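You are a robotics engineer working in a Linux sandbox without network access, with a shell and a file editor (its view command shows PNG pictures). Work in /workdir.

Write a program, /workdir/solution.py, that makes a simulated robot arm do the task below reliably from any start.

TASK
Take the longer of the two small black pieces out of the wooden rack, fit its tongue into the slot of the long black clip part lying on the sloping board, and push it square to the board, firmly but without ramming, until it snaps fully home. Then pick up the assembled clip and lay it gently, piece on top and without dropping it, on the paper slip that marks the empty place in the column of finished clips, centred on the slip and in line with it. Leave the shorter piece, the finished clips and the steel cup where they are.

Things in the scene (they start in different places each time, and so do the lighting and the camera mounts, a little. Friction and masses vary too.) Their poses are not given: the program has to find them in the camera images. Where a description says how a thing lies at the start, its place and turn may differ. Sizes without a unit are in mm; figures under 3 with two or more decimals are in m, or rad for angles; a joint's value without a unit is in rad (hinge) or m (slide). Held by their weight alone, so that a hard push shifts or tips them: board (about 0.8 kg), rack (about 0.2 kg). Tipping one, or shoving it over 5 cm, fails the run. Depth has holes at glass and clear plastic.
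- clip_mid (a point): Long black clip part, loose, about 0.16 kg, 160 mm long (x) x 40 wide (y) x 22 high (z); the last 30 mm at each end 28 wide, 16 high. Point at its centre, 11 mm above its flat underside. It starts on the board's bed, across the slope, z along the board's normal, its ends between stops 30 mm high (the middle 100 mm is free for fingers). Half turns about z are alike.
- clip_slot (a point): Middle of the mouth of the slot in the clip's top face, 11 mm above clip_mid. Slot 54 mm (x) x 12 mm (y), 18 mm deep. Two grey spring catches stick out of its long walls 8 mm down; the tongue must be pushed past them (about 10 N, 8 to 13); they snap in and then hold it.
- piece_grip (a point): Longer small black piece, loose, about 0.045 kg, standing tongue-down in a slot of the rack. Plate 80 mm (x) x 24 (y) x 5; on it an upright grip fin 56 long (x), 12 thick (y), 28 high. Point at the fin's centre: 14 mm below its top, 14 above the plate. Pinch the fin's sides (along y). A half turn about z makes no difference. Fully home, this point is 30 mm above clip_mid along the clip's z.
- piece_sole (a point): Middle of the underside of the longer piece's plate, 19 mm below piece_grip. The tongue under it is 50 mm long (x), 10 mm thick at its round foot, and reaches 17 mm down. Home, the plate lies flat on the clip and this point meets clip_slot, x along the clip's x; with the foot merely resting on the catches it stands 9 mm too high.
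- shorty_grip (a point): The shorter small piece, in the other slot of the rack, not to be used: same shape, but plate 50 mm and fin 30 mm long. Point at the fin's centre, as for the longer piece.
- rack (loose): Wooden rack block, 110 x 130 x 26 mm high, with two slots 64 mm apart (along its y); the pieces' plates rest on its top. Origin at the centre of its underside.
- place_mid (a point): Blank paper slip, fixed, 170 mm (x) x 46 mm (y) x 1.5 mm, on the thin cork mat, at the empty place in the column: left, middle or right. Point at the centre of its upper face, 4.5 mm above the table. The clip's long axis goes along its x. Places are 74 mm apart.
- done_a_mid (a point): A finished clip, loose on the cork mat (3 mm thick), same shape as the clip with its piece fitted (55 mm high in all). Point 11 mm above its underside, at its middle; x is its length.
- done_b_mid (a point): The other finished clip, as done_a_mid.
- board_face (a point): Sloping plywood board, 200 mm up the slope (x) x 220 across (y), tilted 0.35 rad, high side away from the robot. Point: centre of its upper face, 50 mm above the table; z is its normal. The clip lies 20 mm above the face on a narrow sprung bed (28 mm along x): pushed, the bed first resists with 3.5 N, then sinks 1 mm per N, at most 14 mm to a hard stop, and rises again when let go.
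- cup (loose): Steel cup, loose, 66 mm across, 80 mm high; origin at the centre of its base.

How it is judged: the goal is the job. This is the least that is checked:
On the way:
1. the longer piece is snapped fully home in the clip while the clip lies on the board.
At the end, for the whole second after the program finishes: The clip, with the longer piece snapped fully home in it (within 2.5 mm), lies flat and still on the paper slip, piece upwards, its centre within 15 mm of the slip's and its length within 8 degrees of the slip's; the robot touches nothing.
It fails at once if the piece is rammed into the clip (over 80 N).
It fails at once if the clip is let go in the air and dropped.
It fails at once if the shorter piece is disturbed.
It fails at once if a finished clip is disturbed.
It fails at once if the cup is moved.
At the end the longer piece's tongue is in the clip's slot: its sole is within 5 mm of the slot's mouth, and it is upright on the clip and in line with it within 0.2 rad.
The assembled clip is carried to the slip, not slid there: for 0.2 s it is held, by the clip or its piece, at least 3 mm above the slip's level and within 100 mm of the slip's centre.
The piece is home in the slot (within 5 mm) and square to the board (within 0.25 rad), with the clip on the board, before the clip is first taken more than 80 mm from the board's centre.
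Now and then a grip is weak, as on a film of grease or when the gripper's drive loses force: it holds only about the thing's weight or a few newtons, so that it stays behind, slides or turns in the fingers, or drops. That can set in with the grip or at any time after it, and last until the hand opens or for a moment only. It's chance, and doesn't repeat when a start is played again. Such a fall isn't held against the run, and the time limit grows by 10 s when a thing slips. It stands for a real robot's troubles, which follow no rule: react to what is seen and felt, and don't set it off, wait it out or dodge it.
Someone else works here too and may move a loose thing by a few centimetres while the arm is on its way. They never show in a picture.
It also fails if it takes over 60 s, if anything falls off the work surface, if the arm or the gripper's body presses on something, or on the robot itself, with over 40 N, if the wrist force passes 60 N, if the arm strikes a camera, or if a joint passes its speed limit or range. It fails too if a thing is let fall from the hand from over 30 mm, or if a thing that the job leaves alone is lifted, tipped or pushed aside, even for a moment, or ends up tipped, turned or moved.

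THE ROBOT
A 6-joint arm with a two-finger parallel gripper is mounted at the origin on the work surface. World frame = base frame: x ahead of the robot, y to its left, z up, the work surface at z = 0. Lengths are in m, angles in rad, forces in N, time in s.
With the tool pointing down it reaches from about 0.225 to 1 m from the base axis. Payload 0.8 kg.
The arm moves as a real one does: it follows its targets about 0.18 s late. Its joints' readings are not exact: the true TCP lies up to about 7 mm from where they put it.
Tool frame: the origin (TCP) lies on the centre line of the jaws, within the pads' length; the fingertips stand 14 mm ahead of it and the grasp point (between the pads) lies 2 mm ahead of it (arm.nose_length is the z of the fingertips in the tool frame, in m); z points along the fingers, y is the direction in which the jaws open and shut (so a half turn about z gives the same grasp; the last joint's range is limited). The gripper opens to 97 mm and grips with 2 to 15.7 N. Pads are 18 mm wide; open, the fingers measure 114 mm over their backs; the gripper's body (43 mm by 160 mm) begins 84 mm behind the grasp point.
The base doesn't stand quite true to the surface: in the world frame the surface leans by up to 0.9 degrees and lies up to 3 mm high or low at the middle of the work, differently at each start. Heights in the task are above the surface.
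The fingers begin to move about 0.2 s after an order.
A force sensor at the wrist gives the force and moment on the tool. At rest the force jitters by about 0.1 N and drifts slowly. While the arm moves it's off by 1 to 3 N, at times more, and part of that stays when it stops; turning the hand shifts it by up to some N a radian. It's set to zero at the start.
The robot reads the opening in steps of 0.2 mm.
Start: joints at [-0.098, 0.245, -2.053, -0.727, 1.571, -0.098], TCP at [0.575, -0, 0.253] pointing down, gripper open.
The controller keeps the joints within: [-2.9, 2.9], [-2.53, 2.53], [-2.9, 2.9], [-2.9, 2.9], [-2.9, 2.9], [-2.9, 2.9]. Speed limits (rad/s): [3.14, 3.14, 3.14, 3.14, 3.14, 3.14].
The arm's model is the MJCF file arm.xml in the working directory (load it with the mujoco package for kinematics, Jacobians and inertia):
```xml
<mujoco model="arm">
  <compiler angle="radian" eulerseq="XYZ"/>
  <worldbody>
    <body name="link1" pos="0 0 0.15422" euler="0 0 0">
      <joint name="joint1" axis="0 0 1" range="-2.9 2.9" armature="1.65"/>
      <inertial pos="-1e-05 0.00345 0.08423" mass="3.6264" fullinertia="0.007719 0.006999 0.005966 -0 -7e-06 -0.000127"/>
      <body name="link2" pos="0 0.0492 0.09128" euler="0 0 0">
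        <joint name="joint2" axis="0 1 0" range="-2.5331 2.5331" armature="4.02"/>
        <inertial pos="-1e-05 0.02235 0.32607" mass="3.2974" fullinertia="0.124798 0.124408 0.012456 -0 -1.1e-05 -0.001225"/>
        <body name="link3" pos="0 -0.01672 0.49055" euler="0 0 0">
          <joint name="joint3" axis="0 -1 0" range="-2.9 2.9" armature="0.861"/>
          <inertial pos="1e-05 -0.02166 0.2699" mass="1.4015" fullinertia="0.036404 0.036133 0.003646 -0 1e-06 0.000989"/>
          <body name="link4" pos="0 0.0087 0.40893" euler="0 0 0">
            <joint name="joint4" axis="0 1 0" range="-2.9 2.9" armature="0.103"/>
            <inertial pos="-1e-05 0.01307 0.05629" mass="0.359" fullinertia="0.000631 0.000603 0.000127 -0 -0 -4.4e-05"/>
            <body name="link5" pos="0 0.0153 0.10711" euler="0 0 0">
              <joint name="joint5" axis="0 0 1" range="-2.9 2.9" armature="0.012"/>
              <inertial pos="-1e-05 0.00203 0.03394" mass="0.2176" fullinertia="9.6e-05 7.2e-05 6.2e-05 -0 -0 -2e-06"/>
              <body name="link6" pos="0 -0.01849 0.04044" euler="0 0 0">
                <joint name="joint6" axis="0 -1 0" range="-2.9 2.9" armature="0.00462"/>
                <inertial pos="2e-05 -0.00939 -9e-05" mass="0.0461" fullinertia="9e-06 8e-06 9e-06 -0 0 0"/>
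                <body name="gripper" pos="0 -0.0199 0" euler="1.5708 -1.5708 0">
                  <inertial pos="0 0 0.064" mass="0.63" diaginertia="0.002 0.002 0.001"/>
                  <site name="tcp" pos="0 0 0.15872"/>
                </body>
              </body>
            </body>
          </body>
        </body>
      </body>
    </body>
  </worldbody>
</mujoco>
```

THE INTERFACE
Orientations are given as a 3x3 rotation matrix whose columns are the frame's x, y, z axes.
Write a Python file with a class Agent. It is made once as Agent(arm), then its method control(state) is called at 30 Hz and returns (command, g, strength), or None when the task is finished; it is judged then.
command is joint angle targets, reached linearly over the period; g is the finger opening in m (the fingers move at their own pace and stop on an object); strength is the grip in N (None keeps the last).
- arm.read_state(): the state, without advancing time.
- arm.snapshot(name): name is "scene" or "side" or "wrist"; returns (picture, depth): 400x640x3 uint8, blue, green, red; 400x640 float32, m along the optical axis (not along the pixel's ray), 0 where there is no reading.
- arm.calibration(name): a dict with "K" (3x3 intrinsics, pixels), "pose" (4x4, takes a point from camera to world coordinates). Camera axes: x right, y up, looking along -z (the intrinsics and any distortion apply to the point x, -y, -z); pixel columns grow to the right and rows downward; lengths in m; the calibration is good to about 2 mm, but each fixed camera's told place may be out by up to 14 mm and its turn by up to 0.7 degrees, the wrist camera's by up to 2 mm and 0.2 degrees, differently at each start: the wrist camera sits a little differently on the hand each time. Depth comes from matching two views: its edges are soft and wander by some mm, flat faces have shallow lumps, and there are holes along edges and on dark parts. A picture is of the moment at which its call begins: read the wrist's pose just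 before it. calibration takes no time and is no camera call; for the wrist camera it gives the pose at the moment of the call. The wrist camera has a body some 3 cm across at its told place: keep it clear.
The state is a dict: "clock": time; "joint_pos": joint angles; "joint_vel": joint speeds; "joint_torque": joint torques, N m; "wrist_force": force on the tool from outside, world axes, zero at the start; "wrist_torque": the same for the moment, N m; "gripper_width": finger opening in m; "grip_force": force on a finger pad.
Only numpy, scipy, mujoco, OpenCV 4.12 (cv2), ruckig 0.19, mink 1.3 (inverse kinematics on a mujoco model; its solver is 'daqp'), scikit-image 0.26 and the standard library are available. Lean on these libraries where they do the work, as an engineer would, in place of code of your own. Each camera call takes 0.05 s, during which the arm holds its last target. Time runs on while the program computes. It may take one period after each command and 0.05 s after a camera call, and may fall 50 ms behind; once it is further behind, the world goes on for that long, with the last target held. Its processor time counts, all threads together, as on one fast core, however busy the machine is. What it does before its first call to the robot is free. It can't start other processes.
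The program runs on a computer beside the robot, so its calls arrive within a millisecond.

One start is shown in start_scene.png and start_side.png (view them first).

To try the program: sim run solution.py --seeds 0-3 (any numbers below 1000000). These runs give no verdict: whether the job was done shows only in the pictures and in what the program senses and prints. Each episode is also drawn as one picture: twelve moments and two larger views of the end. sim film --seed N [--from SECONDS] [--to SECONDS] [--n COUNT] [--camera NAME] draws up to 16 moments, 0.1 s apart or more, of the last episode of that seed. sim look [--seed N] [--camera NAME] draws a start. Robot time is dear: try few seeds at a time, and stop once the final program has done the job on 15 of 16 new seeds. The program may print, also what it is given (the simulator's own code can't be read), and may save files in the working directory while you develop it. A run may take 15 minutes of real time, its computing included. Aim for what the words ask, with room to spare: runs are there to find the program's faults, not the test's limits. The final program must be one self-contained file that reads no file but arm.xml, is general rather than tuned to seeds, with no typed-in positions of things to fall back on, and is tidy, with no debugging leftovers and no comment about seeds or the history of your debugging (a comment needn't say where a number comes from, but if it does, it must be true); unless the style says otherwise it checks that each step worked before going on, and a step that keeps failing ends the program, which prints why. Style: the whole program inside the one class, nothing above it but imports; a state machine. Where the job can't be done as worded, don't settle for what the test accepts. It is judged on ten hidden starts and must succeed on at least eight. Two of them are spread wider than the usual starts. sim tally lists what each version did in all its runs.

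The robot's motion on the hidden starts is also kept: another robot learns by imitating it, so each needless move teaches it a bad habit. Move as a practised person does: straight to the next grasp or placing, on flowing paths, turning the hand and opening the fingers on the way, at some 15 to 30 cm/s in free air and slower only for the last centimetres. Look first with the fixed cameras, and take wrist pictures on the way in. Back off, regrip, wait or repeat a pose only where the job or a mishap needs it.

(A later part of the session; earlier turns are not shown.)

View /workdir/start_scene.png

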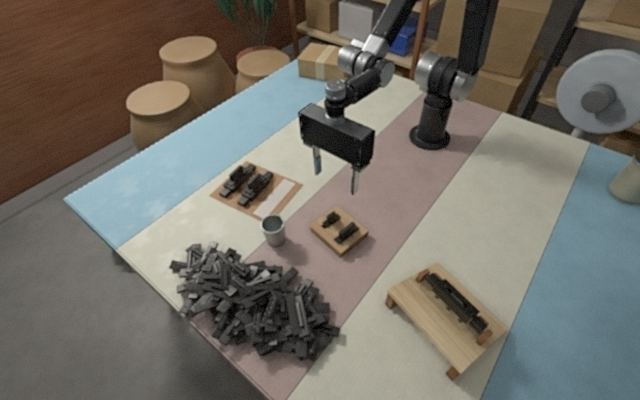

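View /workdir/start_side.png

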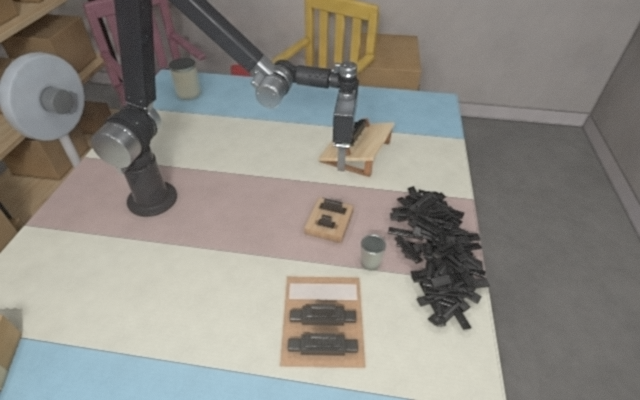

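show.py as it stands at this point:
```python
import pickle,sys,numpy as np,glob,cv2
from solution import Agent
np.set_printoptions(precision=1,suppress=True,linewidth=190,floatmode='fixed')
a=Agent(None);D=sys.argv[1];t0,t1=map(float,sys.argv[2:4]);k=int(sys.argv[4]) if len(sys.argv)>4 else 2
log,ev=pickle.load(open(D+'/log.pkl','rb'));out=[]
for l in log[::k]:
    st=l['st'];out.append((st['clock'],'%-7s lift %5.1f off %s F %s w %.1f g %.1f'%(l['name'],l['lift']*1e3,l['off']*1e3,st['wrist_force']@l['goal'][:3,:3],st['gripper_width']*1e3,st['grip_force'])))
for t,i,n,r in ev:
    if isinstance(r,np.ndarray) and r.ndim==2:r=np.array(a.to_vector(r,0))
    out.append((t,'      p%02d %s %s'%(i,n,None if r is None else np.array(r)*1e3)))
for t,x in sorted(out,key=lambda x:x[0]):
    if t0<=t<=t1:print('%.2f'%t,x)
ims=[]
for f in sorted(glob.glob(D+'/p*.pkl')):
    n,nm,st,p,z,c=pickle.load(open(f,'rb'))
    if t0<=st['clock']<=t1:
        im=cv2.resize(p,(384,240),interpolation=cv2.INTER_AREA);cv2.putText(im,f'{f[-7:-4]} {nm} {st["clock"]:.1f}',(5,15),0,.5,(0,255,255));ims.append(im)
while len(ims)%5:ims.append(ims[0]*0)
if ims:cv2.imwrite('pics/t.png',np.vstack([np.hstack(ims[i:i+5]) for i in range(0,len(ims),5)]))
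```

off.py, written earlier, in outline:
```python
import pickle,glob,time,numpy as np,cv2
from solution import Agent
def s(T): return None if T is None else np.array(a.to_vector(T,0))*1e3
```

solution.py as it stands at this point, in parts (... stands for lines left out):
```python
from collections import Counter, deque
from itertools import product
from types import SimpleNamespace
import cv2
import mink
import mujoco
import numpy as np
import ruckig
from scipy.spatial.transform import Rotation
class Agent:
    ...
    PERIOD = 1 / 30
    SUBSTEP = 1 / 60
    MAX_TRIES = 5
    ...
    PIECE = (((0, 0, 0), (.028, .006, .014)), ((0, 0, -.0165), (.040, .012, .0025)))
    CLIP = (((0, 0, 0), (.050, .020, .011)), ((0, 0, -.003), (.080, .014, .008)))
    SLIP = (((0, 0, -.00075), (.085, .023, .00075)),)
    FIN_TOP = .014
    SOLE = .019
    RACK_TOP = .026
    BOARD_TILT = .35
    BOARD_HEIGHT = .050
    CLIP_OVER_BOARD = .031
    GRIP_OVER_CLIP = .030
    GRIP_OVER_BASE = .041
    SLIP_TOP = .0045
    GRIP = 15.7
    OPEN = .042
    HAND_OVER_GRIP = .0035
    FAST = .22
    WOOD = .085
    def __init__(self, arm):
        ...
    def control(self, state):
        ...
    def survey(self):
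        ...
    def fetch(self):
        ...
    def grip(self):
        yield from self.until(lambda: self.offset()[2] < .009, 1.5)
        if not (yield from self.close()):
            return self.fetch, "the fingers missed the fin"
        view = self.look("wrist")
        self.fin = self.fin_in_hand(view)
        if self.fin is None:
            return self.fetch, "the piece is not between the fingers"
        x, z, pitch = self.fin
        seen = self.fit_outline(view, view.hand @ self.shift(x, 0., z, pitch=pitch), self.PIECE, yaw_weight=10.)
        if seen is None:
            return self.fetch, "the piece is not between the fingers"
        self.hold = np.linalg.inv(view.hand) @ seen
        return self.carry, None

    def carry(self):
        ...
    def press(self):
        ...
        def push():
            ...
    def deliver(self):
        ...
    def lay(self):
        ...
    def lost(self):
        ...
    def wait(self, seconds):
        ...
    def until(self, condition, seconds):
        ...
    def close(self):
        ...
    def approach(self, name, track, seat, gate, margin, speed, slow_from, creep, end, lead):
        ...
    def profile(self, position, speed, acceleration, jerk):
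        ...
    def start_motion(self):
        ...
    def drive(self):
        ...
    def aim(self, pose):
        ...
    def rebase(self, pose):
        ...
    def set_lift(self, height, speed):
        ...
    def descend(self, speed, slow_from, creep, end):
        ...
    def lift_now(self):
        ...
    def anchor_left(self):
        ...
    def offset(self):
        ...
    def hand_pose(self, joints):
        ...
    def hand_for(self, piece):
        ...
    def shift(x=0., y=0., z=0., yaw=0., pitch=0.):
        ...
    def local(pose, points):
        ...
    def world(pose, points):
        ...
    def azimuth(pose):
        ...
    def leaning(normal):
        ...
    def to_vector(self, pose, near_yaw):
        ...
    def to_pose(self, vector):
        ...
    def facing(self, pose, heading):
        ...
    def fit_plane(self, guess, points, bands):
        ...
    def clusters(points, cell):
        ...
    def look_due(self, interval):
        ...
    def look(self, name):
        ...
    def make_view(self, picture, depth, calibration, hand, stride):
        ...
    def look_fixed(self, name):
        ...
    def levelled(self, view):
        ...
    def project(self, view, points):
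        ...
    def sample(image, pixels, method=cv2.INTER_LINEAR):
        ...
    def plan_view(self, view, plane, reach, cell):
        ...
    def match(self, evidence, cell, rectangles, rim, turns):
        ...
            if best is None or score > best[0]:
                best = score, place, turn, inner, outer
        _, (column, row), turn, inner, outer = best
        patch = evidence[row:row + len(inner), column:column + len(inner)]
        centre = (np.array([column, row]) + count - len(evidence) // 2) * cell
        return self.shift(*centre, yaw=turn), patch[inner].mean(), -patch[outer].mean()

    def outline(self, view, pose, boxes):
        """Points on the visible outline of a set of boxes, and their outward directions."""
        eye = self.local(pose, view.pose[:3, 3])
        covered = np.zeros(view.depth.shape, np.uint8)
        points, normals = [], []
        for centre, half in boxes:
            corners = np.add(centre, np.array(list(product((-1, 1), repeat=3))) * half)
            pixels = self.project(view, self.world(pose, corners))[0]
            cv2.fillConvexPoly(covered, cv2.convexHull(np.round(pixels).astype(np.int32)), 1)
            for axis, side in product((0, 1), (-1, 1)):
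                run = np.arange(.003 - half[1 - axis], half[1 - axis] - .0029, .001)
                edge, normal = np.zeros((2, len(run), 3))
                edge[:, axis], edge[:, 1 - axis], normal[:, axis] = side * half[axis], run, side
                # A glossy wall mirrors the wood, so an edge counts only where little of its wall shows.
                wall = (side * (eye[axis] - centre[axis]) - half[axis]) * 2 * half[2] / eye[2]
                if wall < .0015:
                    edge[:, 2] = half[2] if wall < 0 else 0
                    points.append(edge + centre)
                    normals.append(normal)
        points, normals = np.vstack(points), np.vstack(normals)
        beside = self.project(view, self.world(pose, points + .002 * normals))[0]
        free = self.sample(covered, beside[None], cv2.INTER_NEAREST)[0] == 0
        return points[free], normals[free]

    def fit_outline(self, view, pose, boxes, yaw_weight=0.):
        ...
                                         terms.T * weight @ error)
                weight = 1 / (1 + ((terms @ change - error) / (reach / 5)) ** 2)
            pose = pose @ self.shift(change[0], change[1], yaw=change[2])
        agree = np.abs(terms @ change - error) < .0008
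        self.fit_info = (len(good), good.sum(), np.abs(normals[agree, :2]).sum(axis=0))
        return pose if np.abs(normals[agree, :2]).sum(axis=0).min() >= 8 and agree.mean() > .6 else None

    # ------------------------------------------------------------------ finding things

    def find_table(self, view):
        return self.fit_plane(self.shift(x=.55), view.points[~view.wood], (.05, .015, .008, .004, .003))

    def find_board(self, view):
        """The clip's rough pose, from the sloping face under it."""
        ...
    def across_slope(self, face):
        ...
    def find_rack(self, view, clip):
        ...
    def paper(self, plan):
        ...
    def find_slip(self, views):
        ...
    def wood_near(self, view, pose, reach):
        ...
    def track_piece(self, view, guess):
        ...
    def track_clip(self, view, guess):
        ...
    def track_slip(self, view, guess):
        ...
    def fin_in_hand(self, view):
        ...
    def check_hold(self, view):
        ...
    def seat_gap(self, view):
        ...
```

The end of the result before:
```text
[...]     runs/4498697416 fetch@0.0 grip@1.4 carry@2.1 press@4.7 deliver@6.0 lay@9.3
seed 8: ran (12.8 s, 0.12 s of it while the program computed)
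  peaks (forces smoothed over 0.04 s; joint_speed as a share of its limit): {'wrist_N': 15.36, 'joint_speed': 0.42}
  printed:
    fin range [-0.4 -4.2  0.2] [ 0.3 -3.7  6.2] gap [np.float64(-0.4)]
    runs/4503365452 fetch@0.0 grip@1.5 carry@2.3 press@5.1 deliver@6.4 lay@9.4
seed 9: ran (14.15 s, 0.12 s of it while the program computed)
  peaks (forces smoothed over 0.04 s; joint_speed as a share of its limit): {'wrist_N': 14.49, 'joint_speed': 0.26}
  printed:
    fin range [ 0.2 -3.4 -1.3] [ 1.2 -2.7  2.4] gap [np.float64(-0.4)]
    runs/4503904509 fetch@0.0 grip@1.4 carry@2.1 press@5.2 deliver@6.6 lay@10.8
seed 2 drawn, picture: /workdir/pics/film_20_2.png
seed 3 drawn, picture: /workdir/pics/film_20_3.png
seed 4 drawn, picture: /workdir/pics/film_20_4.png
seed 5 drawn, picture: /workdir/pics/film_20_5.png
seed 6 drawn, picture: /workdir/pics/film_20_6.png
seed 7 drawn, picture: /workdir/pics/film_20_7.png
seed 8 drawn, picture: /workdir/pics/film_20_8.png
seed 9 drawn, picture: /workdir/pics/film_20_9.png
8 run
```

```bash
cd /workdir; python show.py runs/4486815240 4 6.8 2; echo; python show.py runs/4485479853 4.4 7.3 3;python show.py runs/4485479853 10.4 14 3; cat > ends.py <<'E'
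import sys,glob,pickle,cv2,numpy as np
ims=[]
for D in sys.argv[1:]:
    for f in sorted(glob.glob(D+'/p*.pkl'))[::-1]:
        n,nm,st,p,z,c=pickle.load(open(f,'rb'))
        if n=='wrist':break
    im=cv2.resize(p,(480,300),interpolation=cv2.INTER_AREA);cv2.putText(im,f'{D} {nm} {st["clock"]:.1f}',(5,15),0,.5,(0,255,255));ims.append(im)
while len(ims)%4:ims.append(ims[0]*0)
cv2.imwrite('pics/e.png',np.vstack([np.hstack(ims[i:i+4]) for i in range(0,len(ims),4)]))
E
python ends.py $(ls -dt runs/* | head -8)
```

View /workdir/pics/e.png

```text
4.00 carry   lift  89.0 off [-43.5 -48.8  58.3] F [ 2.1 -1.1 -0.9] w 11.9 g 15.7
4.07 carry   lift  80.6 off [-25.6 -39.5  62.9] F [ 0.0 -1.1 -2.6] w 11.9 g 15.7
4.07       p11 fin_in_hand [ 0.9 -3.7  3.1]
4.07       p11 track_clip [ 415.8  290.1   79.0 1502.7  -20.8 -345.5]
4.18 carry   lift  72.4 off [ -5.3 -26.8  69.6] F [0.7 2.8 1.3] w 11.9 g 15.7
4.25 carry   lift  63.7 off [  3.3 -22.8  71.1] F [ 0.8 -0.3  0.3] w 11.9 g 15.7
4.32 carry   lift  48.6 off [ 11.2 -18.7  69.0] F [ 0.6  0.0 -0.0] w 11.9 g 15.7
4.32       p12 fin_in_hand [ 0.8 -3.8  3.8]
4.32       p12 track_clip [ 416.8  288.7   79.5 1511.4  -21.5 -346.0]
4.43 carry   lift  39.9 off [ 15.4 -14.1  60.9] F [ 0.8  0.8 -0.3] w 11.9 g 15.7
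4.50 carry   lift  32.0 off [ 13.7 -11.2  55.4] F [1.6 0.9 1.7] w 11.9 g 15.7
4.57 carry   lift  24.7 off [11.1 -6.6 48.3] F [ 1.2 -0.4 -0.8] w 11.9 g 15.7
4.57       p13 fin_in_hand [ 0.7 -3.8  2.9]
4.57       p13 track_clip [ 416.8  288.5   79.7 1511.7  -22.0 -346.0]
4.68 carry   lift  24.0 off [ 5.8 -0.6 36.7] F [-0.5  0.5  0.5] w 11.9 g 15.7
4.75 carry   lift  24.3 off [ 4.2  0.7 32.2] F [ 0.3 -0.1 -0.7] w 11.9 g 15.7
4.82 carry   lift  24.2 off [ 0.0  1.3 28.8] F [ 1.0 -0.2 -0.9] w 11.9 g 15.7
4.82       p14 fin_in_hand [ 1.0 -3.8  1.5]
4.82       p14 track_clip [ 417.2  291.6   80.0 1512.1  -22.3 -346.2]
4.93 carry   lift  24.0 off [-1.2  0.9 26.3] F [ 0.1  0.5 -0.4] w 11.9 g 15.7
5.00 carry   lift  24.0 off [-1.6  0.6 25.7] F [ 0.1  0.5 -0.9] w 11.9 g 15.7
5.07 carry   lift  24.4 off [-1.7  0.9 25.1] F [ 0.2  0.4 -0.6] w 11.9 g 15.7
5.07       p15 fin_in_hand [ 0.9 -3.8  4.0]
5.07       p15 track_clip [ 417.2  291.6   80.1 1512.1  -22.4 -345.8]
5.18 carry   lift  24.4 off [-2.0  1.2 24.3] F [ 0.1  0.2 -0.6] w 11.9 g 15.7
5.25 carry   lift  22.9 off [-2.0  1.2 24.2] F [ 0.2  0.1 -0.2] w 11.9 g 15.7
5.32 carry   lift  18.8 off [-2.1  1.3 24.1] F [ 0.3  0.3 -0.6] w 11.9 g 15.7
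5.32       p16 fin_in_hand [ 1.0 -3.8  1.1]
5.32       p16 track_clip [ 417.2  291.5   80.1 1512.9  -22.1 -346.0]
5.43 press   lift  16.5 off [-1.9  1.7 22.6] F [0.6 0.4 0.4] w 11.9 g 15.7
5.50 press   lift  14.1 off [-1.2  1.3 21.0] F [0.1 1.0 0.2] w 11.9 g 15.7
5.57 press   lift  11.8 off [-0.5  1.1 19.0] F [0.8 0.7 0.2] w 11.9 g 15.7
5.63 press   lift   9.5 off [ 0.0  1.2 16.6] F [ 0.5  0.6 -0.1] w 11.9 g 15.7
5.70 press   lift   7.1 off [ 0.2  1.1 14.2] F [ 0.2 -0.1 -0.2] w 11.9 g 15.7
5.77 press   lift   4.8 off [ 0.2  0.8 11.9] F [-0.4 -0.1  0.3] w 11.9 g 15.7
5.83 press   lift   2.5 off [0.1 0.5 9.6] F [0.4 0.0 0.7] w 11.9 g 15.7
5.90 press   lift   0.1 off [0.1 0.1 7.5] F [-0.9  0.6  3.3] w 11.9 g 15.7
5.97 press   lift  -2.2 off [0.1 0.0 5.4] F [-0.2  1.6  5.4] w 11.9 g 15.7
6.03 press   lift  -4.5 off [ 0.2 -0.0  3.2] F [-0.3  1.8  7.6] w 11.9 g 15.7
6.10 press   lift  -6.9 off [ 0.3 -0.1  1.1] F [-0.6  2.2  8.6] w 11.9 g 15.7
6.17 press   lift  -9.0 off [ 0.4 -0.1 -1.1] F [-1.0  2.2 10.7] w 11.9 g 15.7
6.23 press   lift -10.0 off [ 0.6 -0.2 -3.2] F [-1.1  2.2 11.2] w 11.9 g 15.7
6.30 deliver lift -10.6 off [ 0.6 -0.0 -5.5] F [-0.6  0.7 13.9] w 11.9 g 15.7
6.30       p17 fin_in_hand [ 0.9 -3.4  1.5]
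6.30       p17 seat_gap -0.34903510616511246
6.42 deliver lift  -8.4 off [ 0.7 -0.0 -8.4] F [-0.4  2.0  9.0] w 11.9 g 15.7
6.48 deliver lift  -2.9 off [ 0.7 -0.0 -9.0] F [-0.2  2.0  9.7] w 11.9 g 15.7
6.55 deliver lift   6.2 off [ 0.7 -0.0 -9.0] F [-0.5  2.1  9.6] w 11.9 g 15.7
6.62 deliver lift  18.6 off [ 0.6 -0.0 -8.4] F [1.3 1.0 7.6] w 11.9 g 15.7
6.68 deliver lift  33.0 off [ 0.5 -0.3 -4.8] F [2.6 3.8 2.6] w 11.9 g 15.7
6.75 deliver lift  47.6 off [-195.4  498.4   64.8] F [ 1.7  0.7 -2.9] w 11.9 g 15.7

4.47 carry   lift  39.9 off [-1.3  1.7 67.7] F [1.1 1.1 0.3] w 11.9 g 15.7
4.50       p13 fin_in_hand [ 1.2 -3.3 -0.8]
4.50       p13 track_clip [ 540.7  378.6   79.7 1553.5   -4.0 -342.7]
4.62 carry   lift  25.3 off [ 3.4  3.5 48.0] F [ 0.2  0.6 -1.1] w 11.9 g 15.7
4.72 carry   lift  21.3 off [ 3.5  2.9 36.7] F [-0.1  0.7 -0.3] w 11.9 g 15.7
4.75       p14 fin_in_hand [ 1.0 -3.3 -2.2]
4.75       p14 track_clip [ 540.8  380.5   80.0 1557.9   -3.9 -342.8]
4.87 carry   lift  16.0 off [-0.8  2.1 24.2] F [-0.4  1.6 -0.6] w 11.9 g 15.7
4.97 press   lift  12.5 off [-1.0  0.9 20.3] F [-0.2  1.4 -0.6] w 11.9 g 15.7
5.07 press   lift   9.0 off [-0.4  0.1 16.7] F [ 0.1  0.6 -0.4] w 11.9 g 15.7
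5.17 press   lift   5.5 off [-0.1 -0.1 13.1] F [-0.8 -0.1 -0.1] w 11.9 g 15.7
5.27 press   lift   2.0 off [-0.1 -0.2  9.5] F [-1.0  1.2  1.0] w 11.9 g 15.7
5.37 press   lift  -1.5 off [ 0.1 -0.1  6.2] F [-0.7  1.7  1.8] w 11.9 g 15.7
5.47 press   lift  -5.0 off [ 0.3 -0.3  2.9] F [-1.6  2.5  4.4] w 11.9 g 15.7
5.57 press   lift  -8.4 off [ 0.5 -0.9 -0.1] F [-2.1  1.5  7.0] w 11.9 g 15.7
5.67 press   lift -10.1 off [ 0.8 -1.8 -3.0] F [-2.4  1.9  8.9] w 11.9 g 15.7
5.77 press   lift -11.1 off [ 1.1 -2.0 -5.9] F [-0.2 -0.0  4.2] w 11.9 g 15.7
5.87 press   lift -12.1 off [ 1.0 -1.8 -8.2] F [-1.1  0.6  6.8] w 11.9 g 18.3
5.97 press   lift -13.1 off [ 1.0 -1.9 -9.4] F [-1.1  1.2  8.0] w 11.9 g 18.4
6.07 press   lift -14.1 off [  1.0  -1.9 -10.4] F [-1.5  1.0  8.6] w 11.9 g 18.5
6.17 press   lift -15.1 off [  1.0  -1.9 -11.2] F [-1.7  1.5  9.5] w 11.9 g 18.5
6.27 press   lift -16.1 off [  1.0  -1.8 -12.2] F [-1.6  2.2 10.0] w 11.9 g 18.6
6.37 press   lift -17.1 off [  1.1  -2.1 -12.9] F [-2.0  1.3 10.7] w 11.9 g 18.7
6.47 press   lift -18.1 off [  1.2  -2.5 -13.6] F [-2.0  1.3 11.3] w 11.9 g 18.7
6.57 press   lift -19.1 off [  1.3  -2.8 -14.4] F [-2.2  1.1 12.2] w 11.9 g 18.8
6.67 deliver lift -20.0 off [  1.4  -3.0 -15.3] F [-2.3  0.5 12.9] w 11.9 g 18.8
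6.67       p15 fin_in_hand [ 0.6 -0.8  3.2]
6.67       p15 seat_gap -2.3929303472017582
6.82 deliver lift -15.6 off [  1.5  -3.3 -16.3] F [-2.7  0.8 13.9] w 11.9 g 18.9
6.92 deliver lift  -3.2 off [  1.5  -3.3 -16.4] F [-2.8  1.0 13.8] w 11.9 g 18.9
7.02 deliver lift  16.2 off [  1.4  -3.4 -14.8] F [-1.1  1.6 10.4] w 11.9 g 18.7
7.12 deliver lift  38.2 off [ 0.6 -4.6 -5.5] F [-0.1  1.5  0.9] w 11.9 g 17.8
7.22 deliver lift  60.1 off [ -4.3 691.1  72.7] F [-0.3 -1.1 -2.2] w 11.9 g 17.7
10.47 deliver lift  61.6 off [ 0.5  3.4 73.9] F [ 0.5  0.6 -2.7] w 11.9 g 17.7
10.57 deliver lift  54.5 off [ 0.0  1.4 66.4] F [-0.0 -0.4 -2.1] w 11.9 g 17.7
10.67 lay     lift  40.6 off [ 0.9  0.2 61.8] F [ 0.3  0.5 -1.8] w 11.9 g 17.7
10.77 lay     lift  23.8 off [ 2.6 -1.1 55.1] F [ 1.1  0.6 -1.8] w 11.9 g 17.7
10.87 lay     lift  10.3 off [ 4.4 -2.4 43.2] F [ 0.7 -0.7 -2.0] w 11.9 g 17.7
10.97 lay     lift   4.2 off [ 4.3 -2.5 27.9] F [ 0.3  0.5 -1.2] w 11.9 g 17.7
11.07 lay     lift   2.9 off [ 3.5 -2.1 14.9] F [ 1.4  0.8 -1.9] w 11.9 g 17.7
11.17 lay     lift   2.1 off [ 2.2 -1.3  7.3] F [ 0.6  0.1 -2.7] w 11.9 g 17.7
11.27 lay     lift   1.3 off [ 1.4 -0.8  4.4] F [ 0.4  0.2 -2.3] w 11.9 g 17.7
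11.37 lay     lift   0.5 off [ 1.1 -0.6  3.2] F [ 0.6 -0.0 -2.4] w 11.9 g 17.7
11.47 lay     lift  -0.3 off [ 0.7 -0.4  2.2] F [ 0.3  0.0 -1.8] w 11.9 g 17.7
11.57 lay     lift  -1.1 off [ 0.5 -0.3  1.1] F [ 0.6  0.1 -2.2] w 11.9 g 17.7
11.67 lay     lift  -1.9 off [ 0.3 -0.2  0.1] F [ 0.4  0.2 -1.6] w 11.9 g 17.7
11.77 lay     lift  -2.7 off [ 0.2 -0.1 -0.9] F [-0.2 -0.3 -2.0] w 11.9 g 17.7
11.87 lay     lift  -3.5 off [ 0.3 -0.2 -1.5] F [-1.2  0.4  2.7] w 11.9 g 18.0
11.97 lay     lift  -2.6 off [ 0.7 -0.4 -1.5] F [-3.3  2.1  9.1] w 11.9 g 18.6
12.07 lay     lift  -1.5 off [ 0.8 -0.5 -1.5] F [-3.3  2.1  9.7] w 11.9 g 18.7
12.17 lay     lift  -0.8 off [ 0.6 -0.7 -1.7] F [0.6 0.2 0.2] w 21.0 g 0.0
12.27 lay     lift   4.9 off [ 0.2 -0.5 -2.0] F [0.6 0.3 0.4] w 35.2 g 0.0
12.37 lay     lift  18.5 off [-0.9  0.3 -2.8] F [ 0.4 -0.2 -0.5] w 41.2 g 0.0
12.47 lay     lift  37.1 off [-1.7  0.8  2.3] F [ 1.0  0.6 -0.9] w 41.8 g 0.0
12.57 lay     lift  54.7 off [-1.9  1.1 15.8] F [ 0.6 -0.4 -0.8] w 42.0 g 0.0
12.67 lay     lift  66.1 off [-3.0  1.9 32.1] F [ 0.9 -1.5 -0.6] w 42.0 g 0.0
12.77 lay     lift  69.8 off [-4.2  2.8 47.4] F [0.5 0.5 0.7] w 42.0 g 0.0
12.87 lay     lift  70.0 off [-3.6  2.6 59.0] F [0.6 0.3 0.2] w 42.0 g 0.0
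```

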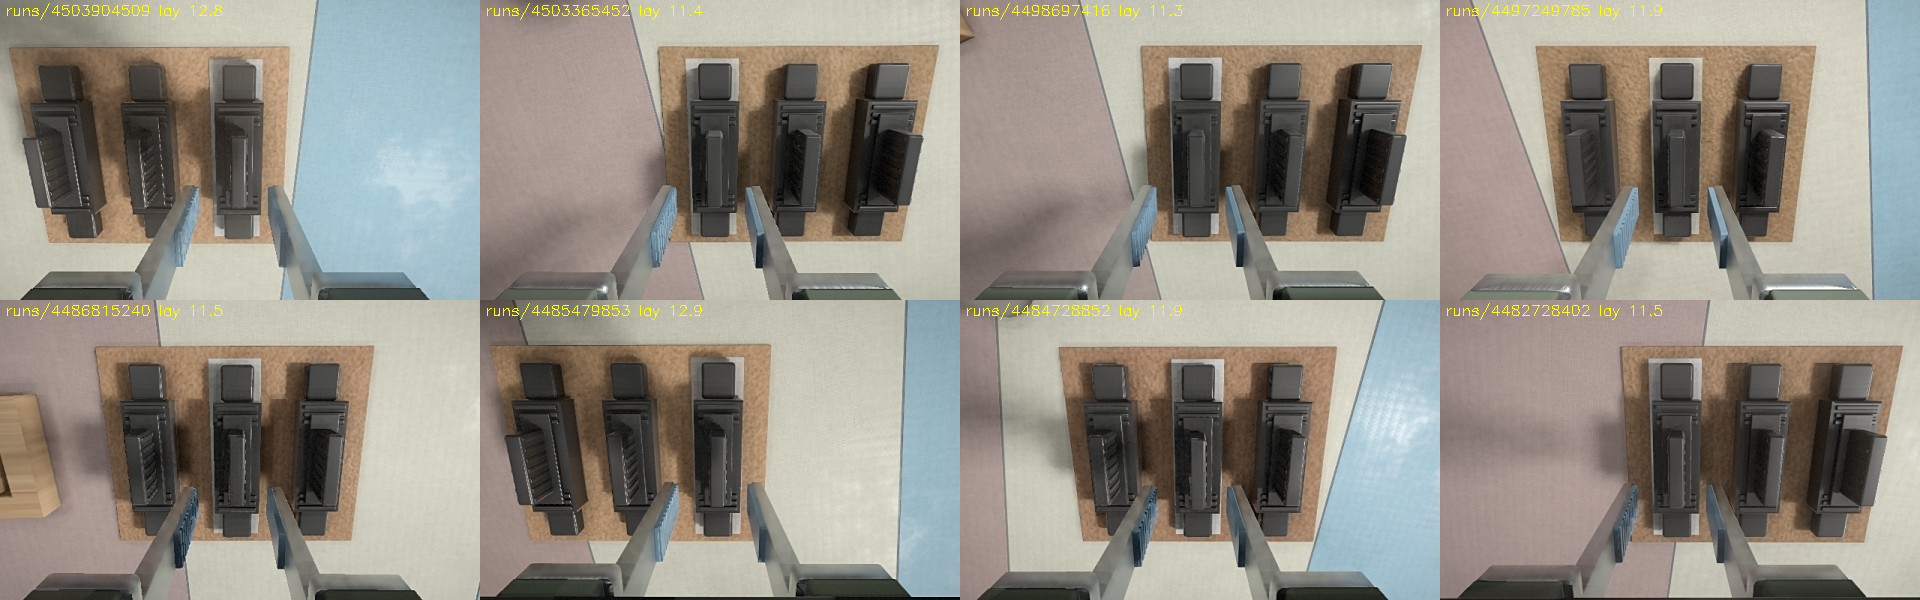

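```bash
cd /workdir; cat > st.py <<'E'
import pickle,glob,sys,numpy as np
from solution import Agent
np.set_printoptions(precision=1,suppress=True,linewidth=200,floatmode='fixed')
for D in sys.argv[1:]:
    log,ev=pickle.load(open(D+'/log.pkl','rb'))
    pr=[l for l in log if l['name']=='press']
    if not pr: continue
    e=min(pr,key=lambda l:abs(l['off'][2]-.014));f=[r for t,i,n,r in ev if n=='fin_in_hand' and r is not None]
    C=[r for t,i,n,r in ev if n=='track_clip' and r is not None];P=[r for t,i,n,r in ev if n=='track_piece' and r is not None]
    Fl=np.array([l['st']['wrist_force']@l['goal'][:3,:3] for l in pr])
    print(D[5:],'entry',e['off'][:2]*1e3,'end',pr[-1]['off']*1e3,'Flat',abs(Fl[:,:2]).max(0),'hold',e['hold'][:3,3]*1e3,'fin',f[0]*1e3,'clipdx',np.array([Agent.local(C[-1],c[:3,3])[0] for c in C])*1e3,'piece moved %.0f'%(np.linalg.norm(P[0][:2,3]-P[-1][:2,3])*1e3))
E
python st.py runs/*; cat > ov.py <<'E'
from off import *
import sys
ims=[]
for D,ks in (('runs/4486815240',(12,13,14)),('runs/4485479853',(13,14))):
  log,ev=pickle.load(open(D+'/log.pkl','rb'))
  for k in ks:
    n,nm,st,p,z,c=pickle.load(open(D+'/p%02d.pkl'%k,'rb'));v=a.make_view(p,z,c,a.hand_pose(st['joint_pos']),2)
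    r=[r for t,i,n,r in ev if i==k and n=='track_clip'][0]
    pts,n=a.outline(v,r,a.CLIP);uv=a.project(v,a.world(r,pts))[0]
    im=cv2.resize(p,None,fx=4,fy=4,interpolation=cv2.INTER_CUBIC)
    for u in uv: cv2.circle(im,tuple(np.round((u+.5)*4-.5).astype(int)),1,(0,255,0),-1)
    x=int(np.clip(uv[:,0].mean()*4-190,0,2000));ims.append(im[200:900,x:x+380])
cv2.imwrite('pics/t.png',np.hstack(ims))
E
python ov.py
```

View /workdir/pics/t.png

```text
4311988295 entry [-0.8  1.2] end [  0.3  -1.1 -12.0] Flat [2.1 2.5] hold [ 0.2  1.3 -3.7] fin [ 0.8 -3.7 -2.8] clipdx [-1.7 -1.3 -3.6  0.0] piece moved 0
4312273113 entry [-0.5  0.2] end [ -0.8   0.2 -11.1] Flat [2.8 2.1] hold [ 0.3 -0.5 -3.3] fin [ 0.0 -3.3 -2.0] clipdx [ 0.8  0.5 -0.3  0.0] piece moved 1
4482728402 entry [0.8 0.1] end [  0.2  -2.1 -12.0] Flat [1.1 1.9] hold [-0.5  0.1 -3.3] fin [-0.3 -3.4  4.5] clipdx [ 1.8  0.1 -0.2  0.0] piece moved 3
4484728852 entry [-1.4  1.6] end [  0.2  -0.0 -14.1] Flat [1.9 5.3] hold [ 0.4 -0.1 -4.2] fin [-0.4 -4.2  1.7] clipdx [ 1.7  0.0 -0.5 -2.0  0.0] piece moved 1
4485479853 entry [-0.2 -0.1] end [  1.3  -2.9 -15.0] Flat [2.4 2.5] hold [ 0.1 -0.6 -3.5] fin [ 0.9 -3.5  0.7] clipdx [ 2.1 -0.0 -2.0  0.0] piece moved 1
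4486815240 entry [0.2 1.1] end [ 0.6 -0.1 -4.3] Flat [1.6 2.2] hold [ 0.2 -0.5 -3.8] fin [ 0.5 -3.8 -0.2] clipdx [ 0.3 -1.4 -2.8 -3.0  0.2  0.1  0.0] piece moved 1
4497249785 entry [-0.8  1.4] end [  0.9  -0.2 -11.1] Flat [3.2 4.2] hold [ 0.2 -0.5 -3.5] fin [ 1.4 -3.5  2.8] clipdx [ 1.1  0.5 -0.4 -0.5 -0.4  0.0] piece moved 1
4498697416 entry [-1.7  1.5] end [  1.1  -0.0 -11.5] Flat [3.2 3.7] hold [ 0.3  0.5 -3.7] fin [ 1.0 -3.7  4.8] clipdx [ 1.3  0.3 -0.9 -0.4 -0.1  0.0] piece moved 2
4503365452 entry [0.1 2.1] end [  0.1   0.3 -12.5] Flat [1.0 2.3] hold [-1.0  0.4 -4.2] fin [-0.3 -4.2  3.2] clipdx [ 1.0 -0.1 -0.2  0.0] piece moved 2
4503904509 entry [-0.4  1.2] end [ -0.1  -1.9 -12.8] Flat [1.7 4.9] hold [-1.1 -0.9 -3.4] fin [ 0.5 -3.4 -0.4] clipdx [3.2 1.8 0.0 0.1 0.0] piece moved 0
```

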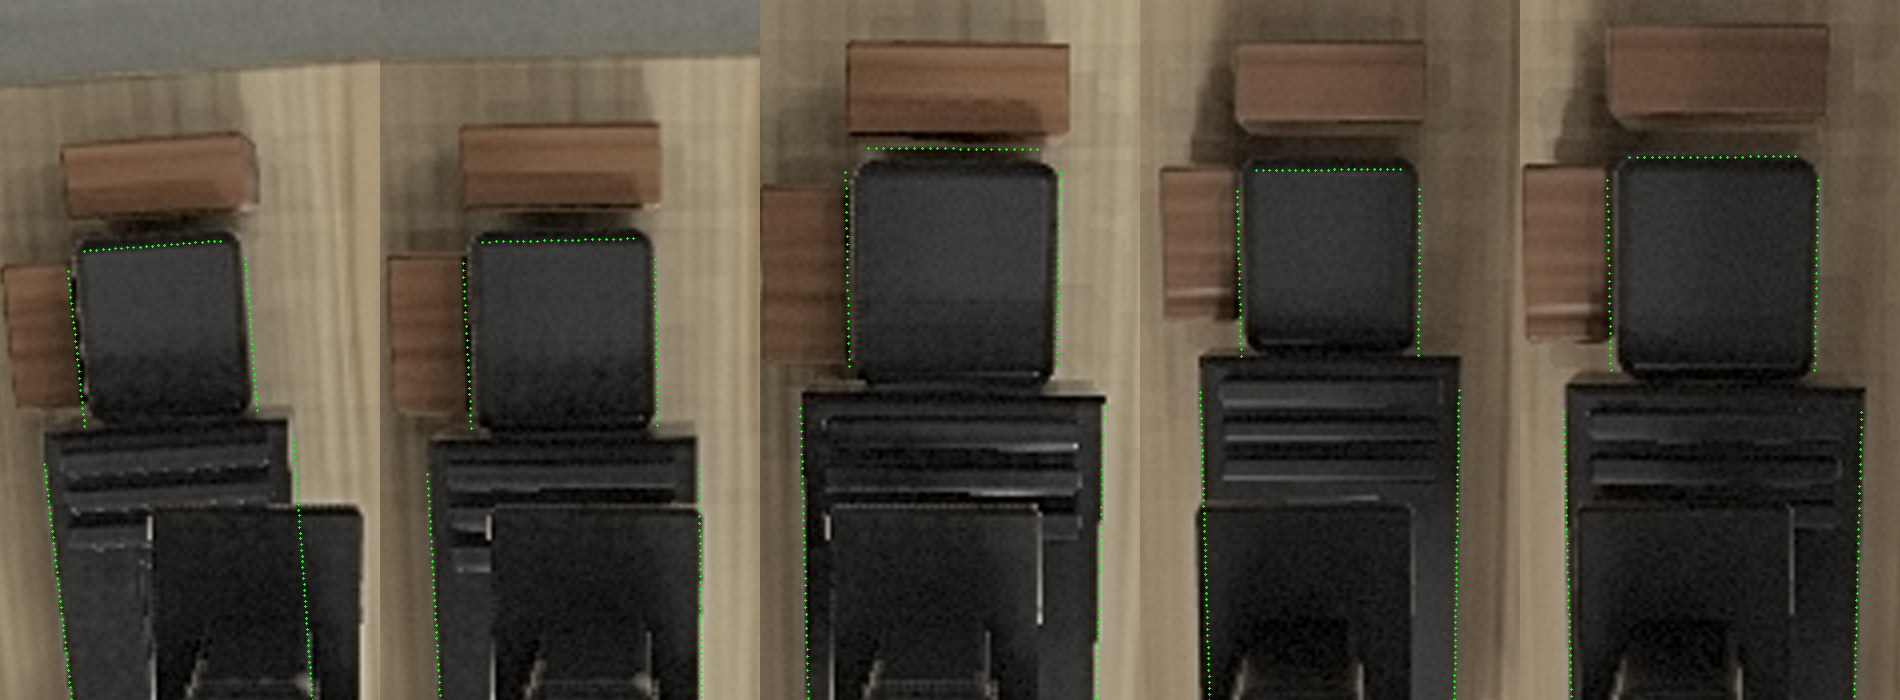

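```bash
cd /workdir; python - <<'E'
s=open('solution.py').read()
a=s.index("    def outline(self");b=s.index("    # ------------------------------------------------------------------ finding things")
s=s[:a]+'''    def outline(self, boxes):
        """Points on the top edges of a set of boxes, and their outward directions."""
        points, normals = [], []
        for (centre, half), axis, side in product(boxes, (0, 1), (-1, 1)):
            run = np.arange(.0015 - half[1 - axis], half[1 - axis] - .0014, (.0005, .001)[axis])
            edge, normal = np.zeros((2, len(run), 3))
            edge[:, axis], edge[:, 1 - axis], edge[:, 2] = side * half[axis], run, half[2]
            normal[:, axis] = side
            points.append(edge + centre)
            normals.append(normal)
        points, normals = np.vstack(points), np.vstack(normals)
        beside = (points + .002 * normals)[:, :2]
        free = np.all([(np.abs(beside) - half[:2]).max(axis=1) > .001 for _, half in boxes], axis=0)
        return points[free], normals[free]

    def fit_outline(self, view, pose, boxes, turn=True):
        """Refine x, y and yaw on the edges where a colourless thing meets wood or cork."""
        edges, directions = self.outline(boxes)
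        for reach in (.0035, .002, .0015):
            # Search across each edge in quarter millimetres; colour is judged 2 mm to either side.
            steps = np.arange(-reach - .002, reach + .0021, .00025)
            lines = self.world(pose, edges[:, None] + steps[:, None] * directions[:, None])
            pixels, distance = self.project(view, lines)
            shade, warmth = np.log(self.sample(view.grey, pixels) + 10), self.sample(view.warmth, pixels)
            depth = self.sample(view.depth, pixels, cv2.INTER_NEAREST)
            contrast = np.abs(shade[:, 10:-6] - shade[:, 6:-10])
            contrast *= (warmth[:, 16:] > self.WOOD) & (warmth[:, 16:] - warmth[:, :-16] > .03)
            peak = contrast.max(axis=1)
            around = np.abs(np.arange(contrast.shape[1]) - contrast.argmax(axis=1)[:, None]) <= 3
            weights = np.maximum(contrast - .5 * peak[:, None], 0) * around + 1e-9
            error = weights @ steps[8:-8] / weights.sum(axis=1)
            hidden = ((depth > 0) & (depth < distance - .02)).any(axis=1)
            inside = ((pixels > 2) & (pixels < np.array(view.depth.shape[::-1]) - 3)).all(axis=(1, 2))
            good = (peak > .1) & inside & ~hidden
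            points, normals, error = edges[good], directions[good, :2], error[good]
            terms = np.c_[normals, (points[:, 0] * normals[:, 1] - points[:, 1] * normals[:, 0]) * turn]
            weight = np.ones(len(error))
            for _ in range(6):
                change = np.linalg.solve(terms.T * weight @ terms + np.diag([.01, .01, 1e-4]),
                                         terms.T * weight @ error)
                weight = 1 / (1 + ((terms @ change - error) / (reach / 5)) ** 2)
            pose = pose @ self.shift(change[0], change[1], yaw=change[2])
        agree = np.abs(terms @ change - error) < .0008
        return pose if np.abs(normals[agree]).sum(axis=0).min() >= 12 and agree.mean() > .6 else None

'''+s[b:]
s=s.replace("yaw_weight=10.","turn=False")
open('solution.py','w').write(s)
E
cat > ov.py <<'E'
from off import *
import sys
ims=[]
for D in sorted(glob.glob('runs/*'))[:10]:
  log,ev=pickle.load(open(D+'/log.pkl','rb'));G=[r for t,i,n,r in ev if n=='track_clip' and r is not None][-1];out=[]
  for k in [i for t,i,n,r in ev if n=='track_clip']:
    n,nm,st,p,z,c=pickle.load(open(D+'/p%02d.pkl'%k,'rb'));v=a.make_view(p,z,c,a.hand_pose(st['joint_pos']),2)
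    a.table=np.eye(4);a.table[:3,:3]=[r for t,i,n,r in ev if n=='track_piece'][0][:3,:3]
    r=a.track_clip(v,G);out.append('-(%.1f,%.1f)'%a.info if r is None else str(s(np.linalg.inv(G)@r)[[0,1,3]]))
  print(D[5:],*out)
  k=[i for t,i,n,r in ev if n=='fin_in_hand'][0];n,nm,st,p2,z,c=pickle.load(open(D+'/p%02d.pkl'%k,'rb'));v2=a.make_view(p2,z,c,a.hand_pose(st['joint_pos']),2)
  a.hold=np.eye(4);f=a.fin_in_hand(v2);h=a.fit_outline(v2,v2.hand@a.shift(f[0],0,f[1],pitch=f[2]),a.PIECE,False);print('      hold',h is not None and s(np.linalg.inv(v2.hand)@h)[:2],f*1e3)
  if r is None:continue
  pts,n=a.outline(a.CLIP);uv=a.project(v,a.world(r,pts))[0]
  im=cv2.resize(p,None,fx=4,fy=4,interpolation=cv2.INTER_CUBIC)
  for u in uv[::2]: cv2.circle(im,tuple(np.round((u+.5)*4-.5).astype(int)),1,(0,255,0),-1)
  x=int(np.clip(uv[:,0].mean()*4-190,0,2000));ims.append(im[250:800,x:x+380])
while len(ims)%5:ims.append(ims[0]*0)
cv2.imwrite('pics/t.png',np.vstack([np.hstack(ims[i:i+5]) for i in range(0,len(ims),5)]))
E
python ov.py
```

View /workdir/pics/t.png

```text
4311988295 [  -3.1   -8.3 -133.4] [-1.2  2.2 -1.2] [-2.5  1.5 -8.2] [-3.2  0.7 -7.2] [-3.5  0.2 -1.9] [-3.3  0.   0.5]
      hold [0.6 1.4] [ 0.8 -3.7 -2.8]
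4312273113 -(0.1,0.2) [  1.    3.8 -12.6] [  0.4   2.6 -17.3] [ -0.4   1.1 -12.1] [-0.1 -0.   0.6]
      hold [ 0.5 -0.4] [ 0.  -3.3 -2. ]
4482728402 -(0.3,0.6) [ 1.4  2.2 -8.7] [  1.    1.6 -11.9] [ 0.1  1.1 -9.6] [-0.2  0.6 -5.5] [0.  0.  0.5]
      hold [-0.2  0.2] [-0.3 -3.4  4.5]
4484728852 -(0.4,0.3) -(0.8,0.7) [ -0.    0.9 -11.2] [-0.6  0.6 -4.6] [-0.3  0.1 -2. ] [-0.  -0.   1.9]
      hold [ 0.9 -0. ] [-0.4 -4.2  1.7]
4485479853 [-3.5  2.1 -3. ] [-2.2  1.5 -7.5] [  0.5   1.  -12.2] [ 0.2  0.6 -6.2] [-1.8  0.2 -4. ] [-0.   0.1  0.4]
      hold [ 0.5 -0.6] [ 0.9 -3.5  0.7]
4486815240 [ 0.9  3.8 21.8] [  0.8   2.9 -20.7] [ 1.4  1.6 -4. ] [-1.3  0.4 -6. ] [-1.6  0.2  0.8] [ 2.4 -0.1  0.8] [ 0.9 -0.1  0.8] [-0.1 -0.1  0.9]
      hold [ 0.4 -0.3] [ 0.5 -3.8 -0.2]
4497249785 -(0.6,0.1) [0.6 1.8 0. ] [ 0.6  1.5 -2.1] [-0.3  0.9 -7.4] [-0.6  0.4 -0. ] [-0.6  0.2  5.2] [-0.   0.1 -0.8]
      hold [ 0.5 -0.5] [ 1.4 -3.5  2.8]
4498697416 [ 1.3  1.3 14.9] [ 0.2  1.9 -5.6] [-0.9  0.9 -9.5] [-0.5  0.2 -0.9] [-0.2  0.1 -2.4] [-0.  -0.   0.9]
      hold [0.6 0.6] [ 1.  -3.7  4.8]
4503365452 -(-0.4,0.6) -(0.7,0.2) [ 0.3 -1.  -8.8] -(0.7,0.8) [-0.   1.  -2.8] [-0.2  0.4 -2.9] [-0.  -0.   1.7]
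      hold [-0.7  0.6] [-0.3 -4.2  3.2]
4503904509 [ 3.3  1.8 -3.7] [ 3.1  1.4 -3.5] [1.9 0.9 0.5] [ 0.   0.4 -0.4] [-0.   0.2  1.8] [-0.   0.1  0.8]
      hold [-0.5 -1. ] [ 0.5 -3.4 -0.4]
```

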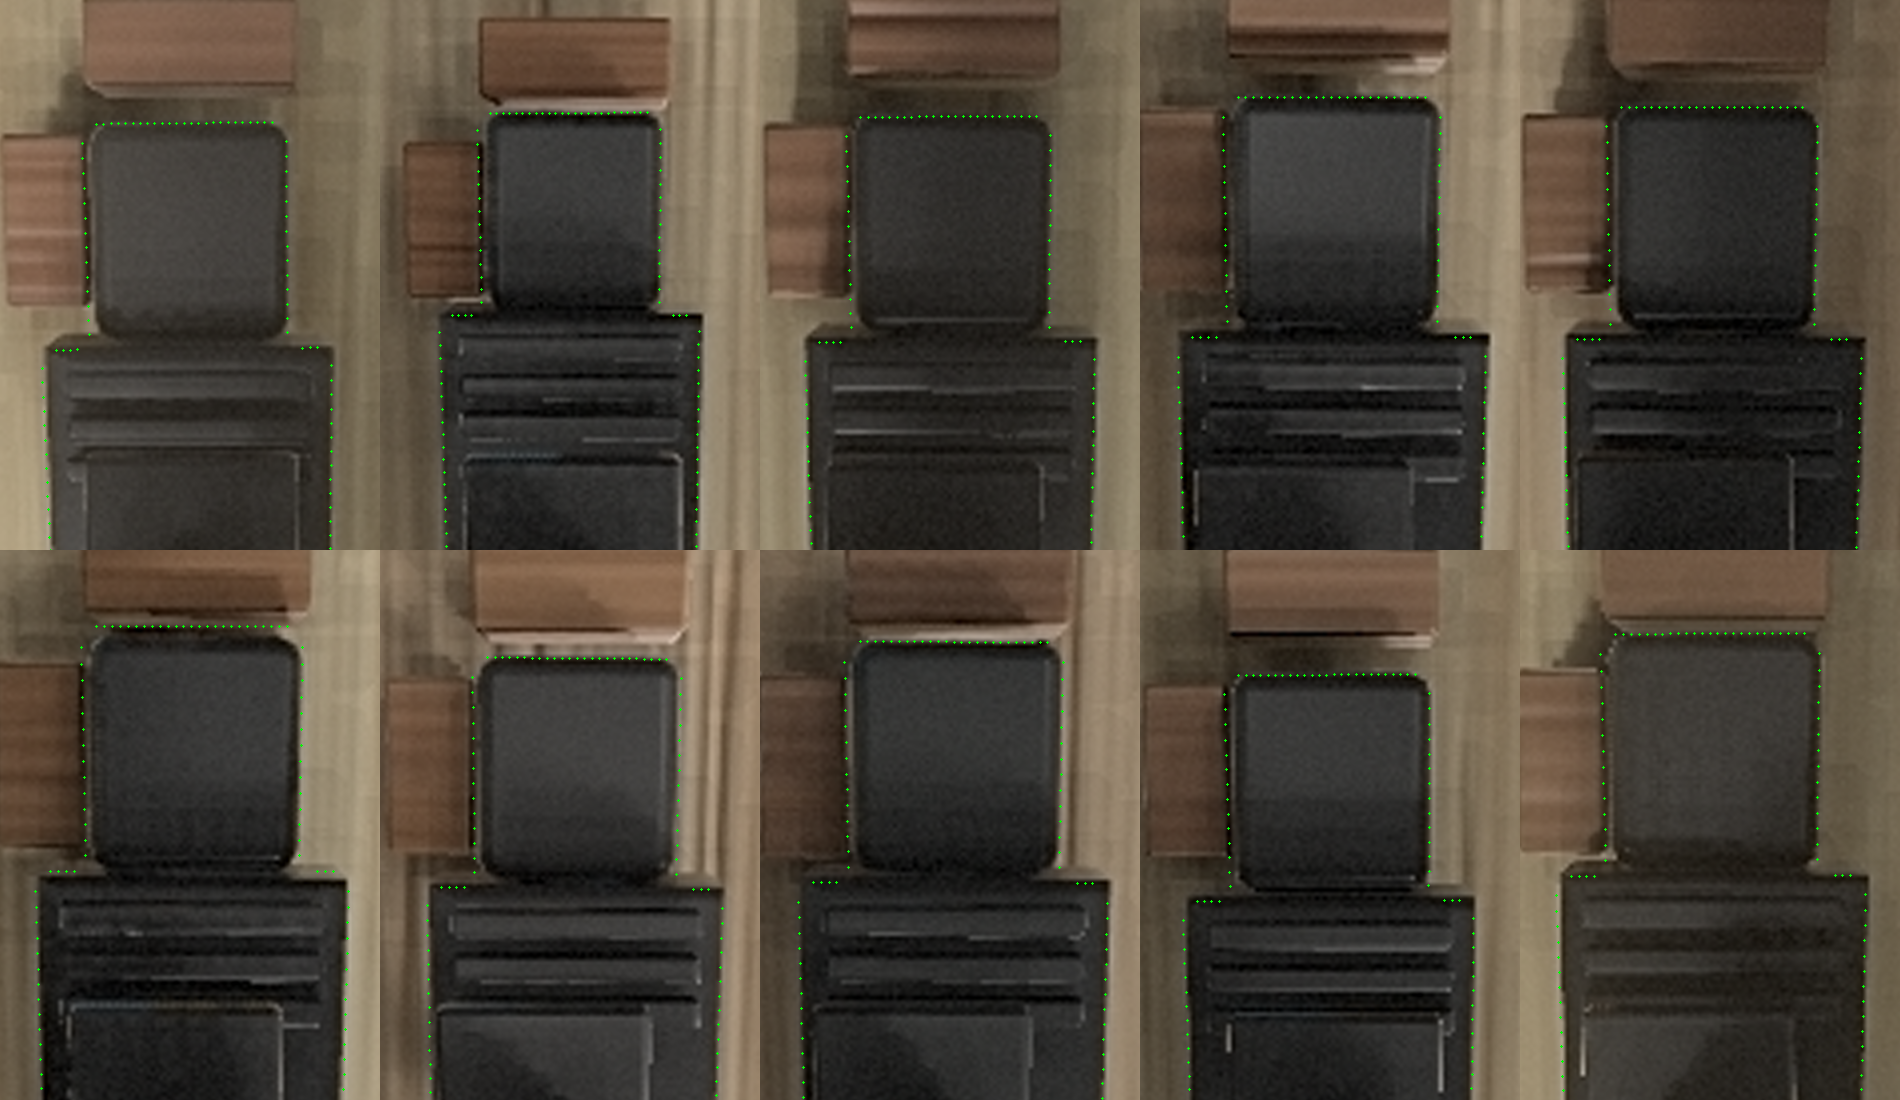

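```bash
cd /workdir; python - <<'E'
s=open('solution.py').read()
s=s.replace('''            contrast = np.abs(shade[:, 10:-6] - shade[:, 6:-10])
            contrast *= (warmth[:, 16:] > self.WOOD) & (warmth[:, 16:] - warmth[:, :-16] > .03)
            peak = contrast.max(axis=1)
            around = np.abs(np.arange(contrast.shape[1]) - contrast.argmax(axis=1)[:, None]) <= 3
''','''            contrast = shade[:, 10:-6] - shade[:, 6:-10]
            contrast *= (warmth[:, 16:] > self.WOOD) & (warmth[:, 16:] - warmth[:, :-16] > .03)
            contrast *= np.sign(contrast.sum())
            # Shadows and reflections add edges further out, so take the innermost strong one.
            first = (contrast > .55 * contrast.max(axis=1, keepdims=True)).argmax(axis=1)
            around = np.abs(np.arange(contrast.shape[1]) - first[:, None] - 2) <= 3
            peak = (contrast * around).max(axis=1)
''')
open('solution.py','w').write(s)
E
python ov.py; cat > lag.py <<'E'
import pickle,glob,numpy as np
np.set_printoptions(precision=3,suppress=True,linewidth=200)
for D in sorted(glob.glob('runs/*'))[:10]:
    log,ev=pickle.load(open(D+'/log.pkl','rb'))
    t=np.array([l['st']['clock'] for l in log]);q=np.array([l['st']['joint_pos'] for l in log]);c=np.array([l['q'] for l in log])
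    T=np.ravel(np.c_[t[1:]-1/30+1e-6,t[1:]]);C=np.stack([np.vstack([c[:1],c[:-2]]),c[:-1]],1).reshape(-1,6)
    ta=np.arange(.05,.3,.005);free=np.array([l['name'] not in('press',) for l in log])
    E=np.array([[np.std((np.interp(t-x,T,C[:,j])-q[:,j])[free]) for j in range(6)] for x in ta]);print(ta[E.argmin(0)],E.min(0)*1e3)
E
python lag.py
```

```text
4311988295 [  -3.1   -8.1 -128.7] [-1.1  1.8 14.1] [-3.6  0.8 -8.9] [-3.5  0.7 -7.4] [-3.5  0.2 -1.7] [-3.3  0.   0.9]
      hold [0.6 1.4] [ 0.8 -3.7 -2.8]
4312273113 -(0.1,0.2) [  1.4   3.8 -12.3] [  1.2   2.7 -16.7] [ -0.5   1.1 -11.6] [-0.1  0.   0.4]
      hold [ 0.5 -0.4] [ 0.  -3.3 -2. ]
4482728402 -(0.3,0.6) [ 2.   2.2 -7.7] [  1.1   1.6 -11.7] [ 0.1  1.1 -9.7] [-0.2  0.6 -7.7] [0.  0.  0.3]
      hold [-0.2  0.2] [-0.3 -3.4  4.5]
4484728852 -(0.4,0.3) [ 3.1  1.3 -6.1] [ -0.    0.9 -10.3] [-0.6  0.5 -3.7] [-0.3  0.1  1.1] [-0.   0.   2.7]
      hold [0.9 0. ] [-0.4 -4.2  1.7]
4485479853 [-3.6  2.  -9.6] [-3.8  1.5 -1.6] [  0.5   1.  -12.3] [ 0.   0.6 -5.3] [-0.2  0.2 -4.8] [-0.   0.1 -5.6]
      hold [ 0.5 -0.6] [ 0.9 -3.5  0.7]
4486815240 [ 0.9  3.8 24.7] [  1.1   2.8 -19.9] [-1.1  1.6 -4.9] [-1.4  0.4 -4. ] [-1.6  0.2  2.6] [-0.5 -0.3  7.7] [-0.9  0.1 -6.7] [-0.7 -0.1  3.2]
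      hold [ 0.4 -0.1] [ 0.5 -3.8 -0.2]
4497249785 -(0.6,0.1) [ 0.6  1.8 -0.6] [ 0.6  1.5 -2.6] [-1.4  0.9 -9.9] [-0.6  0.4 -0.3] [-0.6  0.1  6.3] [-0.   0.1 -3.4]
      hold [ 0.5 -0.5] [ 1.4 -3.5  2.8]
4498697416 [  1.4  -0.7 -13. ] [ 0.3  1.9 -6.2] [-0.9  0.9 -9.9] [-0.4  0.1  0.8] [-0.2  0.1 -3.6] [-0.1 -0.  -0.8]
      hold [0.6 0.6] [ 1.  -3.7  4.8]
4503365452 -(-0.4,0.6) -(0.7,0.2) [-0.6 -1.  -8.8] [-0.1  1.  -5. ] [-0.   1.  -3.5] [-0.2  0.4 -1.8] [-0.  -0.   2.2]
      hold [-0.7  0.7] [-0.3 -4.2  3.2]
4503904509 [ 1.8  1.8 -3.4] [ 3.3  1.4 -3.4] [ 1.9  0.9 -0.2] [ 0.   0.4 -0.6] [0.  0.2 1.5] [0.  0.1 0.8]
      hold [ 0.4 -0.9] [ 0.5 -3.4 -0.4]
[0.18  0.19  0.185 0.18  0.18  0.18 ] [3.699 4.853 4.514 5.129 1.649 4.064]
[0.18 0.19 0.19 0.18 0.18 0.18] [4.304 4.88  4.055 5.455 1.774 3.711]
[0.175 0.185 0.215 0.18  0.185 0.175] [3.722 5.512 3.799 5.552 1.593 6.148]
[0.175 0.185 0.18  0.18  0.185 0.175] [4.104 5.304 4.657 5.715 2.156 3.917]
[0.175 0.19  0.205 0.18  0.185 0.18 ] [3.597 5.353 4.68  5.569 1.643 4.017]
[0.18  0.185 0.18  0.18  0.18  0.175] [4.158 4.952 4.491 6.736 1.863 3.809]
[0.18  0.19  0.195 0.18  0.185 0.175] [3.913 4.941 4.125 5.595 1.719 8.547]
[0.175 0.185 0.19  0.175 0.18  0.18 ] [4.089 5.093 4.578 5.685 1.821 2.924]
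[0.18  0.19  0.185 0.18  0.185 0.18 ] [3.725 5.622 4.823 5.88  1.485 8.38 ]
[0.195 0.19  0.185 0.18  0.19  0.175] [3.585 5.122 4.572 5.024 1.495 5.412]
```

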